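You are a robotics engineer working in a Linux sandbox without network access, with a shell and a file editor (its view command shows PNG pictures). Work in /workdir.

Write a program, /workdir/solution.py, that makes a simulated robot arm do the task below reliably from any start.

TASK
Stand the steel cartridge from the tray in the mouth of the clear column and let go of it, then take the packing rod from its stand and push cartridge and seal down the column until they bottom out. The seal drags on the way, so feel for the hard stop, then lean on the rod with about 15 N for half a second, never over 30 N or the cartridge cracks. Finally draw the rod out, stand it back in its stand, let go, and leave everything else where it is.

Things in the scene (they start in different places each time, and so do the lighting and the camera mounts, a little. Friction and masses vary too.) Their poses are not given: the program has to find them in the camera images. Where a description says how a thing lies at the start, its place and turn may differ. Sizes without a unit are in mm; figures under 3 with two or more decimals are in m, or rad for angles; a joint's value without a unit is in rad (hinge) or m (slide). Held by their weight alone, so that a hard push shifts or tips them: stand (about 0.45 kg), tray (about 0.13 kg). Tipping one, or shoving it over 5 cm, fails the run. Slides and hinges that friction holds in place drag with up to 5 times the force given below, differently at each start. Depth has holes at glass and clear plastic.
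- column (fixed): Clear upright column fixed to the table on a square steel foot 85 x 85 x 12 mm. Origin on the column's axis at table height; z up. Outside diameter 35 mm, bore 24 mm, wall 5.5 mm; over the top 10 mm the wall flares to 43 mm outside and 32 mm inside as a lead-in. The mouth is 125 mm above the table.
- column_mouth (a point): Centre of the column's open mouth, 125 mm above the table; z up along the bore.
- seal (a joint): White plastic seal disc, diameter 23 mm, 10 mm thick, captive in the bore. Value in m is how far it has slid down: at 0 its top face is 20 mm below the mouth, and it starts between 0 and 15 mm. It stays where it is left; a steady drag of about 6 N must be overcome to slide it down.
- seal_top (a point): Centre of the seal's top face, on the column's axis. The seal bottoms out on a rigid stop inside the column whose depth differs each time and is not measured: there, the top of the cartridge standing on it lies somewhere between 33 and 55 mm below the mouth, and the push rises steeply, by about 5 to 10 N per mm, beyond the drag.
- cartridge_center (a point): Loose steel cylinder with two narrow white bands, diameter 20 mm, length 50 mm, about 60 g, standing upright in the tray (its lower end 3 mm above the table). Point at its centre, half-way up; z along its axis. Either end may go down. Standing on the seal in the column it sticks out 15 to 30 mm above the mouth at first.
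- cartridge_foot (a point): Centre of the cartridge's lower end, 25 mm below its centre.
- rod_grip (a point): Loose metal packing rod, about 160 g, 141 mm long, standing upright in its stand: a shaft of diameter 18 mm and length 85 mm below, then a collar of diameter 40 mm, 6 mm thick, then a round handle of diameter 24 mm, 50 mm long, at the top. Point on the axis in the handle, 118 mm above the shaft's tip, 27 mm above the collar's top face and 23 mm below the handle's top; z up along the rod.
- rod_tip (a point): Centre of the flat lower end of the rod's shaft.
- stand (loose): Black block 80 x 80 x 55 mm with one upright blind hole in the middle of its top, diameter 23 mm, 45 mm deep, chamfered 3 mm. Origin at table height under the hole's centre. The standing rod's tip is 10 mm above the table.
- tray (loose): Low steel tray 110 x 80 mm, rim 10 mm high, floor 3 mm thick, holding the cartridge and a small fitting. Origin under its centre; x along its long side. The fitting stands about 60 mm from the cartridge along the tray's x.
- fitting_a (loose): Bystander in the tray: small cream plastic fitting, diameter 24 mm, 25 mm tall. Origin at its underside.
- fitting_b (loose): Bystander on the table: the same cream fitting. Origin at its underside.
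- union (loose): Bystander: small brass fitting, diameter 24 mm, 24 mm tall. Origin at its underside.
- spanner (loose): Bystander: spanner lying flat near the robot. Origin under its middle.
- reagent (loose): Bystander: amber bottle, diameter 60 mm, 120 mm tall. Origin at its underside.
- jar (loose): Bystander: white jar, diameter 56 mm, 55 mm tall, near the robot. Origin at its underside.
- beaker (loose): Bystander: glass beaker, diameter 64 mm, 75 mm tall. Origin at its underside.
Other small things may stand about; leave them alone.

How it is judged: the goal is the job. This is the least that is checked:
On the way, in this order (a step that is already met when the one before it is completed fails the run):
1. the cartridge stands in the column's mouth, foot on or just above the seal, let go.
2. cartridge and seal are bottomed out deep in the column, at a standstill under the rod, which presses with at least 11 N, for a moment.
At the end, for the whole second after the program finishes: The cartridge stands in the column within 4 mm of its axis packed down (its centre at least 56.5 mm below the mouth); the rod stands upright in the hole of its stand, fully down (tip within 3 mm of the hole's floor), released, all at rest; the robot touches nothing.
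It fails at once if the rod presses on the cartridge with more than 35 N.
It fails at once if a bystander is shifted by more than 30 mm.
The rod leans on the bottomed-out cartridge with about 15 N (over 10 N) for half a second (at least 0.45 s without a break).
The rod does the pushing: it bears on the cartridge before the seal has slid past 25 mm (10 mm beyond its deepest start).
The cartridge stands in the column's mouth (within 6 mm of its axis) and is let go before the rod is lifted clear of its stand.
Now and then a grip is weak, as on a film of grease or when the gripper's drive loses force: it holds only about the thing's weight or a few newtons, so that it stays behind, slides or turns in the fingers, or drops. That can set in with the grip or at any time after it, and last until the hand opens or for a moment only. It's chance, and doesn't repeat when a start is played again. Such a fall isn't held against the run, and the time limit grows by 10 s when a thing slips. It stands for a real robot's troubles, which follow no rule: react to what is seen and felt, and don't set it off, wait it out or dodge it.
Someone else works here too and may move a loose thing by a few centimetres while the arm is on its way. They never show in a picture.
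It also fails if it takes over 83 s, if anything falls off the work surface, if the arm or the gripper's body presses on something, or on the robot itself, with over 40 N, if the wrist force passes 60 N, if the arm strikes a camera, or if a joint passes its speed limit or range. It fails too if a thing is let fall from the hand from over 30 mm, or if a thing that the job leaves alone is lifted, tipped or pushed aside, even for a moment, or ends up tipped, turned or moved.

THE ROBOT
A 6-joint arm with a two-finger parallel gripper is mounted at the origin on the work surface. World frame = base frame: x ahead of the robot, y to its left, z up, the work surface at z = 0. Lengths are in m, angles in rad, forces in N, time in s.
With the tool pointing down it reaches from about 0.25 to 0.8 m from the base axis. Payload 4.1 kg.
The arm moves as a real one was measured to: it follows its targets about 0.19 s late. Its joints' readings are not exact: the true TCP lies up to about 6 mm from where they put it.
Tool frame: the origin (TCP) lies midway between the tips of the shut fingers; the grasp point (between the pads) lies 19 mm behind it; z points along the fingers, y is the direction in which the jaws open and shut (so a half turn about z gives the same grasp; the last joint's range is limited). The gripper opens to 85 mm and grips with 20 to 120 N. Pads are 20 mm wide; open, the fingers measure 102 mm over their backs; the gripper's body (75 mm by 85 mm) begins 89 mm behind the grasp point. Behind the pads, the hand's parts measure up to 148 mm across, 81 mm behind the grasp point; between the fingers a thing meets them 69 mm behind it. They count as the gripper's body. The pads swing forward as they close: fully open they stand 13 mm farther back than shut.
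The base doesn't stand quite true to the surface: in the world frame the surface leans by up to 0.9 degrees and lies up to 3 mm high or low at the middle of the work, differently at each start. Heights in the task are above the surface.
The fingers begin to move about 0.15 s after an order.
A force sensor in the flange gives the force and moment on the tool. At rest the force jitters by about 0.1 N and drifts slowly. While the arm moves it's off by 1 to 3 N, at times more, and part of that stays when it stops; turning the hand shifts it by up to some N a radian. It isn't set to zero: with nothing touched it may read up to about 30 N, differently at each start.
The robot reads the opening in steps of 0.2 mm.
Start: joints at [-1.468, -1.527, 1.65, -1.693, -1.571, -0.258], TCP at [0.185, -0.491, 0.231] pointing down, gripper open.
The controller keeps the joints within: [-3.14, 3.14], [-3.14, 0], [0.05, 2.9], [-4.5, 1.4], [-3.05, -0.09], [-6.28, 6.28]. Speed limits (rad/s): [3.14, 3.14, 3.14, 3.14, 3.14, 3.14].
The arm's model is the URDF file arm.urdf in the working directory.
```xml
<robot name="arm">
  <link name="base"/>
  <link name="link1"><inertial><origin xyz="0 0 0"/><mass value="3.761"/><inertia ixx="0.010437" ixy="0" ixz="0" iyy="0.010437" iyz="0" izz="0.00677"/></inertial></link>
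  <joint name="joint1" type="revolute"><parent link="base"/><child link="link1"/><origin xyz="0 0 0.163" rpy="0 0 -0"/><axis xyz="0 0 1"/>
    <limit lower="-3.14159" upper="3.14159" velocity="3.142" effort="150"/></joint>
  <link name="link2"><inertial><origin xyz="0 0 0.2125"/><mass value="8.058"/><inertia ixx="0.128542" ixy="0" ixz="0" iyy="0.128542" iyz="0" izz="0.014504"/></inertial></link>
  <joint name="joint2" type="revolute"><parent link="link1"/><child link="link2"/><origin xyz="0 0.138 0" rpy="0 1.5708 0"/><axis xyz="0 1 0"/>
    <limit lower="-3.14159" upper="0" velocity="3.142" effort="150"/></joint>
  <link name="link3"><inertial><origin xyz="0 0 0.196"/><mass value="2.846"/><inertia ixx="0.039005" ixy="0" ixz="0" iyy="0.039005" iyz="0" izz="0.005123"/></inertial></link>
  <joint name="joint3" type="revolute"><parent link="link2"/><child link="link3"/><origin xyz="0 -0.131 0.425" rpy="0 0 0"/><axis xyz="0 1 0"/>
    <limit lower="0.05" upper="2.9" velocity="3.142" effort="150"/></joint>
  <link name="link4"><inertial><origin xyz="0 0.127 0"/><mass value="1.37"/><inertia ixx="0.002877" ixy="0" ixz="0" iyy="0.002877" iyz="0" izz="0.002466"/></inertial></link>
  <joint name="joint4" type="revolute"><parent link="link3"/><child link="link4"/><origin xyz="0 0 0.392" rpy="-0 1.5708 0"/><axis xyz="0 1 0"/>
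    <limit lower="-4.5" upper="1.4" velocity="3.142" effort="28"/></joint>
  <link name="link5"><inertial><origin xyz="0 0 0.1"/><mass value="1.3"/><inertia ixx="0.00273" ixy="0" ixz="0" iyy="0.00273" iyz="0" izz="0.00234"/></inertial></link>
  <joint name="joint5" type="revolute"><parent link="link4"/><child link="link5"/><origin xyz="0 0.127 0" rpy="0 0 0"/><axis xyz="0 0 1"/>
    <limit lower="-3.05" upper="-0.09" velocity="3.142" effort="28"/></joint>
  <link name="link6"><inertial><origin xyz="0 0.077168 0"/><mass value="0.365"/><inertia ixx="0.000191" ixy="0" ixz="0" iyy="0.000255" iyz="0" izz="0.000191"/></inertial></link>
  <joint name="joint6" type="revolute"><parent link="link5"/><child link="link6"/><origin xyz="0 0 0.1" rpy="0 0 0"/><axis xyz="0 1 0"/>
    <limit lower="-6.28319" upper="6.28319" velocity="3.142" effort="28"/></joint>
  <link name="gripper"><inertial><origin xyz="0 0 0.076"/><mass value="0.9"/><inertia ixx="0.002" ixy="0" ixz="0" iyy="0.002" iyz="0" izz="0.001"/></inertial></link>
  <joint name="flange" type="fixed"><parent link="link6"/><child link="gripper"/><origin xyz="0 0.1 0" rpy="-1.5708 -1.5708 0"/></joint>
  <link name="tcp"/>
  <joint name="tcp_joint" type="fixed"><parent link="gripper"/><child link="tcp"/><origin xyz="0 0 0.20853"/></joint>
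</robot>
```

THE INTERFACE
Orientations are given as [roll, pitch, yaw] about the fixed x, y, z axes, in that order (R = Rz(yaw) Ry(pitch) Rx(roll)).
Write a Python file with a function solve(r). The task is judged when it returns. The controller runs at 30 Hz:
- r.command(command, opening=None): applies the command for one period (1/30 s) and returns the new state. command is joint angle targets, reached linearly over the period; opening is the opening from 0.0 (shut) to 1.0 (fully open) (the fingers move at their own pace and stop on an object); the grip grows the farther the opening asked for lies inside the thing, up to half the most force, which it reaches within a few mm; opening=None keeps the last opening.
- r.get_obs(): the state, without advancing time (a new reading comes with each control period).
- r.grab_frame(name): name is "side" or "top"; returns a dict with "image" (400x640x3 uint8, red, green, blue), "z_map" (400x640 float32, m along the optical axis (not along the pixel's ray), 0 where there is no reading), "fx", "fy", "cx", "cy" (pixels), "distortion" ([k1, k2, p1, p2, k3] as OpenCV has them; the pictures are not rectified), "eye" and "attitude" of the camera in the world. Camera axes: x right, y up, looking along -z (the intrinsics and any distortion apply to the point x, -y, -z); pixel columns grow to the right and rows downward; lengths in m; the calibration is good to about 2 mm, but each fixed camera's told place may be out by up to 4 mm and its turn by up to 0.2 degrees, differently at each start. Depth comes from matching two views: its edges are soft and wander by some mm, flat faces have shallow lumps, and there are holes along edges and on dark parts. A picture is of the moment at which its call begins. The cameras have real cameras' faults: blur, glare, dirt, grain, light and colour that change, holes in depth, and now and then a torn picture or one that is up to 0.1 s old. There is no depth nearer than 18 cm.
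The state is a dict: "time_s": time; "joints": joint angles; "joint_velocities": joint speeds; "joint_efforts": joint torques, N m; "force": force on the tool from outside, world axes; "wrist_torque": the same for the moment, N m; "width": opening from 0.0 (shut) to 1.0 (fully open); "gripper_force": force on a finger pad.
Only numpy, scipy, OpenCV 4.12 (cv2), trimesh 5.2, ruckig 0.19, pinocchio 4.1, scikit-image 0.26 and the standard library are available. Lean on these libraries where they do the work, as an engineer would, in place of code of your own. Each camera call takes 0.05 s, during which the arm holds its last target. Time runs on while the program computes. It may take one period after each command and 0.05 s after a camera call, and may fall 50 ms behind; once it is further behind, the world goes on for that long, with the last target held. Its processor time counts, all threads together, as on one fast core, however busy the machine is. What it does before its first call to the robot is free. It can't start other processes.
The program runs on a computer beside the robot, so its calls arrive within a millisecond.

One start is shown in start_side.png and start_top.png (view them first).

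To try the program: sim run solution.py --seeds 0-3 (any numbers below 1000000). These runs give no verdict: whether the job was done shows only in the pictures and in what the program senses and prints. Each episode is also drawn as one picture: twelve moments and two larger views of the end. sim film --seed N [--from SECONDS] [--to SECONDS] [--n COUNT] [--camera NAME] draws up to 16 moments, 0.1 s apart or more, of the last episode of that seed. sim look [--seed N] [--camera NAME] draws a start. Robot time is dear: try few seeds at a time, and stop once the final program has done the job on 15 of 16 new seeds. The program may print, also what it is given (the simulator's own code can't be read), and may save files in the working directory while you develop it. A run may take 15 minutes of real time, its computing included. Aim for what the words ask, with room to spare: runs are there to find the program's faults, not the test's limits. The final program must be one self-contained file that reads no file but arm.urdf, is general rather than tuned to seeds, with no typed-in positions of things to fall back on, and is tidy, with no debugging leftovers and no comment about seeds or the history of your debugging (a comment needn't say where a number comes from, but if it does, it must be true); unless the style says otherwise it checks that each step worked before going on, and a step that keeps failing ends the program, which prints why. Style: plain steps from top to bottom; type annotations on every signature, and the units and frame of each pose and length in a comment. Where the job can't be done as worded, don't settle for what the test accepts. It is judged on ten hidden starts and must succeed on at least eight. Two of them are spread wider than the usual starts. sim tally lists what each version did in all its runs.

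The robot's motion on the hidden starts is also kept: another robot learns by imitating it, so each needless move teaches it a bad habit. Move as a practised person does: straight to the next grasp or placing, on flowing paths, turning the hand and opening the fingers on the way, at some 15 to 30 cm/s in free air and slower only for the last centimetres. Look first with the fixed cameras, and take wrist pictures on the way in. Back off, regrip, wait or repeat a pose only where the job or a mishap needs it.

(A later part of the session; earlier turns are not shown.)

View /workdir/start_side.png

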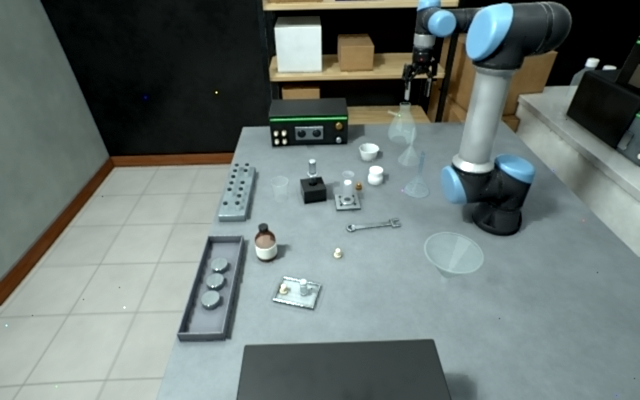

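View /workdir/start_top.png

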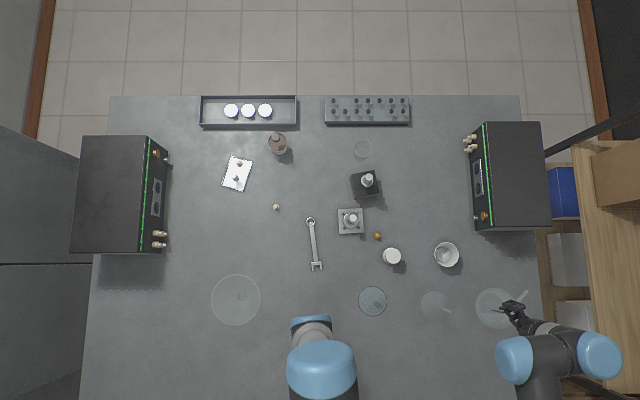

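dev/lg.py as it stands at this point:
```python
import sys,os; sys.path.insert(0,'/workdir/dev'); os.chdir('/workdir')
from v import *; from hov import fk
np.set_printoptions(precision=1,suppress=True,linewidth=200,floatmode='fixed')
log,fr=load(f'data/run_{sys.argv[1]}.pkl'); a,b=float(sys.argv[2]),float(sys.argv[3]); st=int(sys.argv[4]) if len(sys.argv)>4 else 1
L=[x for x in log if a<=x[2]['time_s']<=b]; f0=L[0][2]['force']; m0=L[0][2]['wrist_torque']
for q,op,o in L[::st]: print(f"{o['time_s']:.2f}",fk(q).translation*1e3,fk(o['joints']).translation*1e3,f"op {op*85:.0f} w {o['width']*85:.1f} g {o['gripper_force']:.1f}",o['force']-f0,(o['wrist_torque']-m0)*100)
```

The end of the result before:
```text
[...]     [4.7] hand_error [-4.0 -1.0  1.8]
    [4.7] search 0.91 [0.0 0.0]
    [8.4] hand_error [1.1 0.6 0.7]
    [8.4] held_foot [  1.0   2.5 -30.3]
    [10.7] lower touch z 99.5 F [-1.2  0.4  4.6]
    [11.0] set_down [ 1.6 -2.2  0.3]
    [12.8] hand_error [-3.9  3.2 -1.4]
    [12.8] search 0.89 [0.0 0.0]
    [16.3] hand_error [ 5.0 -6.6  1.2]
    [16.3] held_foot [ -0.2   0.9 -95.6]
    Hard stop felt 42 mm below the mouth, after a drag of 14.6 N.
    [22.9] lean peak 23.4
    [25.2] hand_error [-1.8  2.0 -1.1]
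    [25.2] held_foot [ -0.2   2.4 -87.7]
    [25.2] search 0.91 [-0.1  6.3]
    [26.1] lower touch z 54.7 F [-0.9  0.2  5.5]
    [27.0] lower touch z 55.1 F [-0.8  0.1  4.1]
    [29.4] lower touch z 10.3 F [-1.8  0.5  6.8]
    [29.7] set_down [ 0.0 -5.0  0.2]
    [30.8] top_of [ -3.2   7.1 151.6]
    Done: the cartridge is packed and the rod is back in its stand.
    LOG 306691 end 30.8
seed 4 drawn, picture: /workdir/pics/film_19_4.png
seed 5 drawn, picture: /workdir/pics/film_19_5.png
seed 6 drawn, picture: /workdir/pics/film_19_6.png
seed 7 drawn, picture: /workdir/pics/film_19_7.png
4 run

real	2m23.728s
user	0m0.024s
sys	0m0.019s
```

View /workdir/pics/film_19_6.png

```bash
cd /workdir; python dev/lg.py 368129 5.9 11 4; python dev/lg.py 368129 33.3 35.2 2
```

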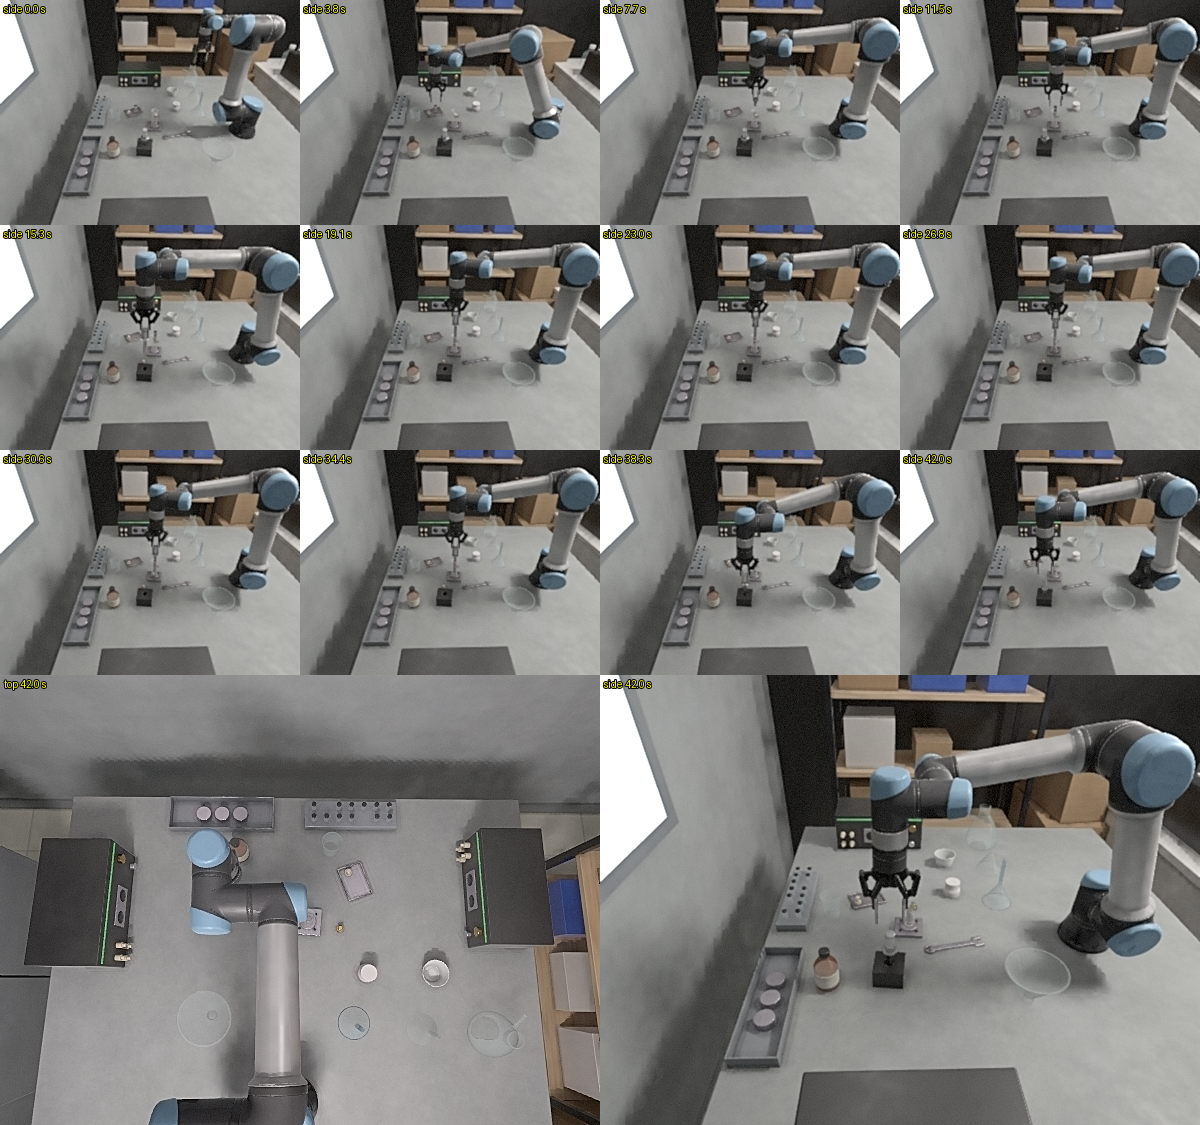

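```text
5.92 [ 650.1 -201.0  190.3] [ 651.2 -202.5  153.0] op 0 w 15.0 g 61.0 [0.0 0.0 0.0] [0.0 0.0 0.0]
6.06 [ 643.9 -192.3  208.4] [ 650.4 -201.1  180.5] op 0 w 15.0 g 60.9 [ 0.5 -0.5  0.1] [-6.0 -7.7  0.0]
6.19 [ 629.2 -172.3  213.9] [ 645.1 -193.8  200.6] op 0 w 18.4 g 17.3 [-0.2 -1.0 -0.0] [-11.5  -9.9  -0.8]
6.33 [ 608.3 -144.1  214.3] [ 632.8 -177.0  210.3] op 0 w 18.9 g 10.2 [ 1.0 -0.6 -0.5] [-10.4 -11.1  -1.4]
6.46 [ 586.1 -114.1  214.6] [ 614.6 -151.9  213.6] op 0 w 18.7 g 12.7 [ 1.0 -1.2 -0.9] [-4.3 -5.7 -1.3]
6.59 [564.3 -84.5 214.8] [ 593.5 -123.1  214.7] op 0 w 18.7 g 12.7 [ 0.2 -1.6 -1.1] [-0.1 -2.7 -1.6]
6.72 [546.3 -60.2 215.0] [572.1 -94.0 215.2] op 0 w 18.7 g 12.7 [ 1.1  1.5 -0.2] [ 8.2  1.6 -4.1]
6.86 [536.3 -46.6 215.1] [553.5 -68.9 215.3] op 0 w 18.7 g 12.7 [0.4 0.1 0.3] [10.6  7.1 -1.6]
6.99 [533.6 -43.0 215.1] [541.2 -52.7 215.3] op 0 w 18.7 g 12.7 [-0.6  0.2  0.1] [ 9.8  6.8 -0.4]
7.28 [533.5 -42.9 214.9] [533.9 -43.4 215.1] op 0 w 18.7 g 12.7 [ 0.8 -0.6 -0.0] [ 4.1 -0.3 -0.3]
7.41 [533.0 -43.3 209.8] [533.6 -43.0 214.7] op 0 w 18.7 g 12.7 [ 0.8 -0.8  0.6] [ 1.6 -0.5 -1.4]
7.54 [531.9 -44.5 196.5] [533.2 -43.3 210.4] op 0 w 18.7 g 12.7 [ 1.1 -0.7  0.2] [ 2.5 -2.8  1.2]
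7.67 [530.7 -45.7 182.8] [532.3 -44.3 199.8] op 0 w 18.7 g 12.7 [ 1.0  0.3 -0.2] [ 3.7 -0.8 -2.2]
7.81 [530.2 -46.2 177.2] [531.1 -45.3 187.4] op 0 w 18.7 g 12.7 [ 0.4  0.1 -0.4] [ 2.0  0.9 -1.5]
7.94 [530.2 -46.2 176.0] [530.4 -45.9 180.0] op 0 w 18.7 g 12.7 [ 0.4 -0.4  0.3] [1.3 1.7 0.0]
8.07 [530.1 -46.2 172.7] [530.2 -46.2 176.8] op 0 w 18.7 g 12.7 [ 0.1 -0.5  0.2] [3.2 1.1 0.8]
8.21 [530.1 -46.2 169.4] [530.1 -46.2 173.7] op 0 w 18.7 g 12.7 [-0.2 -0.4  0.3] [ 2.8  0.9 -0.6]
8.34 [530.1 -46.2 166.0] [530.1 -46.2 170.4] op 0 w 18.7 g 12.7 [-0.3  0.1 -0.0] [ 3.0  1.0 -1.0]
8.47 [530.0 -46.2 162.7] [530.1 -46.2 167.1] op 0 w 18.7 g 12.7 [0.1 0.3 0.1] [ 4.1  0.3 -1.6]
8.61 [530.0 -46.2 159.4] [530.0 -46.2 163.7] op 0 w 18.7 g 12.7 [ 0.2  0.3 -0.1] [ 5.0  1.3 -1.7]
8.74 [530.0 -46.2 156.0] [530.0 -46.2 160.4] op 0 w 18.7 g 12.7 [0.3 0.5 0.5] [ 3.1  1.1 -1.4]
8.88 [529.9 -46.2 152.7] [530.0 -46.2 157.1] op 0 w 18.7 g 12.7 [-0.0 -0.3  0.4] [2.1 2.5 1.5]
9.01 [529.9 -46.2 149.4] [530.0 -46.2 153.8] op 0 w 18.7 g 12.7 [1.3 0.5 0.7] [  8.1 -11.0  -2.8]
9.14 [530.0 -46.2 144.4] [530.1 -46.3 150.2] op 0 w 18.7 g 12.9 [ 1.8 -0.2  2.1] [  2.3 -50.9  -1.1]
9.28 [530.4 -46.2 142.1] [530.3 -46.2 146.1] op 0 w 18.7 g 13.9 [ 2.7 -1.1  1.8] [  3.6 -59.2  -0.6]
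9.41 [530.9 -46.2 141.5] [530.5 -46.2 143.3] op 0 w 18.7 g 14.5 [ 3.0 -0.8 -0.2] [  5.2 -58.9  -1.0]
9.54 [531.4 -46.2 141.0] [530.8 -46.2 142.0] op 0 w 18.7 g 14.5 [ 1.2 -0.8 -0.0] [  2.2 -22.7   0.7]
9.68 [531.4 -46.2 139.7] [531.1 -46.2 141.1] op 0 w 18.7 g 14.5 [ 0.5 -0.7  0.2] [ 0.6 -0.4  0.1]
9.81 [531.4 -46.2 138.4] [531.3 -46.2 140.0] op 0 w 18.7 g 13.0 [ 0.7 -0.4  0.3] [ 0.3 -1.6  0.3]
9.94 [531.4 -46.2 137.1] [531.3 -46.2 138.8] op 0 w 18.7 g 13.0 [ 0.1  0.0 -0.4] [ 2.3 -0.8 -1.4]
10.07 [531.3 -46.2 135.7] [531.3 -46.2 137.5] op 0 w 18.7 g 13.0 [0.2 0.6 0.3] [ 4.5  0.2 -2.8]
10.21 [531.3 -46.2 134.4] [531.3 -46.2 136.1] op 0 w 18.7 g 13.0 [ 0.2 -0.3  0.5] [ 4.3  0.9 -0.6]
10.34 [531.3 -46.2 133.1] [531.3 -46.2 134.8] op 0 w 18.7 g 13.0 [-0.1 -0.2  0.3] [3.1 1.5 1.0]
10.47 [531.3 -46.2 131.7] [531.3 -46.2 133.5] op 0 w 18.7 g 13.0 [ 0.3 -0.2  0.1] [ 4.1  1.3 -1.0]
10.61 [531.3 -46.2 130.4] [531.4 -46.2 132.3] op 0 w 18.7 g 13.1 [-0.5 -0.2  2.0] [ 5.9 11.4 -0.1]
10.74 [531.3 -46.2 131.8] [531.7 -46.3 131.7] op 56 w 15.5 g 67.8 [-3.6  1.0 15.0] [ 33.9 106.9   1.9]
10.88 [531.3 -46.2 131.8] [531.4 -46.2 131.6] op 56 w 21.4 g 0.0 [-0.4 -0.3  0.8] [5.3 4.8 0.6]
33.31 [532.3 -45.5 170.3] [532.7 -45.7 171.6] op 0 w 21.4 g 61.5 [0.0 0.0 0.0] [0.0 0.0 0.0]
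33.38 [532.3 -45.5 170.1] [532.7 -45.7 171.4] op 0 w 21.4 g 61.5 [-0.2 -0.1  0.4] [-1.8  3.0  0.4]
33.44 [532.3 -45.5 169.9] [532.7 -45.7 171.4] op 0 w 21.4 g 61.8 [-0.8 -0.1  3.3] [ 1.4 19.0 -0.2]
33.51 [532.3 -45.5 169.7] [532.8 -45.8 171.3] op 0 w 21.4 g 62.0 [-0.6  0.0  5.2] [ 2.9 32.6 -1.4]
33.58 [532.3 -45.5 169.5] [532.9 -45.8 171.3] op 0 w 21.4 g 62.2 [-1.0  0.1  7.8] [ 3.3 45.0 -0.2]
33.64 [532.3 -45.5 169.3] [533.0 -45.8 171.2] op 0 w 21.4 g 62.4 [-1.1  0.1  9.7] [ 4.4 58.4 -0.3]
33.71 [532.3 -45.5 169.1] [533.0 -45.9 171.2] op 0 w 21.4 g 62.7 [-1.5  0.3 11.7] [ 8.1 69.1  1.7]
33.77 [532.3 -45.5 170.3] [533.1 -45.9 171.2] op 0 w 21.4 g 62.8 [-1.4  0.1 12.5] [ 7.6 73.9  1.2]
33.84 [532.3 -45.5 170.4] [533.0 -45.8 171.3] op 0 w 21.4 g 62.6 [-0.9 -0.1  9.0] [ 8.0 55.1  1.2]
33.91 [532.3 -45.5 170.4] [532.9 -45.8 171.3] op 0 w 21.4 g 62.1 [-0.8  0.1  6.0] [ 5.9 39.1  2.5]
33.98 [532.3 -45.5 170.5] [532.8 -45.8 171.3] op 0 w 21.4 g 61.8 [-0.1 -0.2  4.4] [ 5.5 28.0  0.4]
34.04 [532.3 -45.5 170.5] [532.8 -45.8 171.3] op 0 w 21.4 g 61.7 [0.3 0.1 3.7] [ 4.2 20.0  0.6]
34.11 [532.3 -45.5 170.5] [532.8 -45.7 171.4] op 0 w 21.4 g 61.7 [-0.1 -0.1  2.8] [ 2.4 16.1 -0.6]
34.17 [532.3 -45.5 170.5] [532.7 -45.7 171.4] op 0 w 21.4 g 61.7 [ 0.2 -0.4  2.4] [ 4.4 14.8 -0.9]
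34.24 [532.3 -45.5 170.4] [532.7 -45.7 171.4] op 0 w 21.4 g 61.6 [-0.1  0.1  2.2] [ 2.7 14.8  0.3]
34.31 [532.3 -45.5 170.4] [532.7 -45.7 171.3] op 0 w 21.4 g 61.6 [ 0.0 -0.1  2.8] [ 2.3 14.9 -1.8]
34.38 [532.3 -45.5 170.4] [532.7 -45.7 171.3] op 0 w 21.4 g 61.7 [-0.1 -0.3  2.5] [ 2.4 13.5 -0.8]
34.44 [532.3 -45.5 170.4] [532.7 -45.7 171.4] op 0 w 21.4 g 61.7 [ 0.4 -0.2  2.6] [ 2.7 14.9 -0.5]
34.51 [532.3 -45.5 170.4] [532.7 -45.7 171.3] op 0 w 21.4 g 61.7 [ 0.0 -0.3  3.1] [ 1.9 14.6 -2.2]
34.58 [532.3 -45.5 170.4] [532.8 -45.7 171.3] op 0 w 21.4 g 61.7 [ 0.3 -0.1  3.2] [ 1.5 16.3  0.6]
34.64 [532.3 -45.5 170.4] [532.8 -45.7 171.3] op 0 w 21.4 g 61.7 [ 0.2 -0.2  3.4] [ 3.1 17.1 -1.4]
34.71 [532.4 -45.5 171.1] [532.8 -45.7 171.3] op 0 w 21.4 g 61.7 [-0.1 -0.1  3.0] [ 2.0 15.2 -0.4]
34.77 [532.4 -45.5 173.5] [532.7 -45.7 171.4] op 0 w 21.4 g 61.3 [ 0.1 -0.3 -1.1] [1.6 0.2 0.5]
34.84 [532.4 -45.5 178.8] [532.4 -45.5 171.7] op 0 w 21.4 g 60.2 [  1.6   0.6 -11.9] [ 18.8 -56.7  -0.2]
34.91 [532.5 -45.5 187.7] [532.2 -45.4 173.4] op 0 w 21.4 g 60.2 [  1.6   0.1 -12.3] [ 14.6 -55.7  -1.1]
34.98 [532.6 -45.5 199.6] [532.2 -45.4 177.6] op 0 w 21.4 g 60.2 [  1.6   0.2 -12.9] [ 13.1 -57.5   1.9]
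35.04 [532.7 -45.5 213.5] [532.3 -45.4 184.8] op 0 w 21.4 g 60.2 [  1.5   0.1 -11.3] [ 15.4 -57.0  -1.5]
35.11 [532.9 -45.5 228.1] [532.5 -45.4 194.6] op 0 w 21.4 g 60.2 [  1.9   0.6 -12.7] [ 14.5 -59.7  -1.2]
35.17 [533.2 -44.9 242.5] [532.8 -45.5 206.5] op 0 w 21.4 g 60.2 [  2.0   0.8 -12.4] [ 12.2 -58.1   1.6]
```

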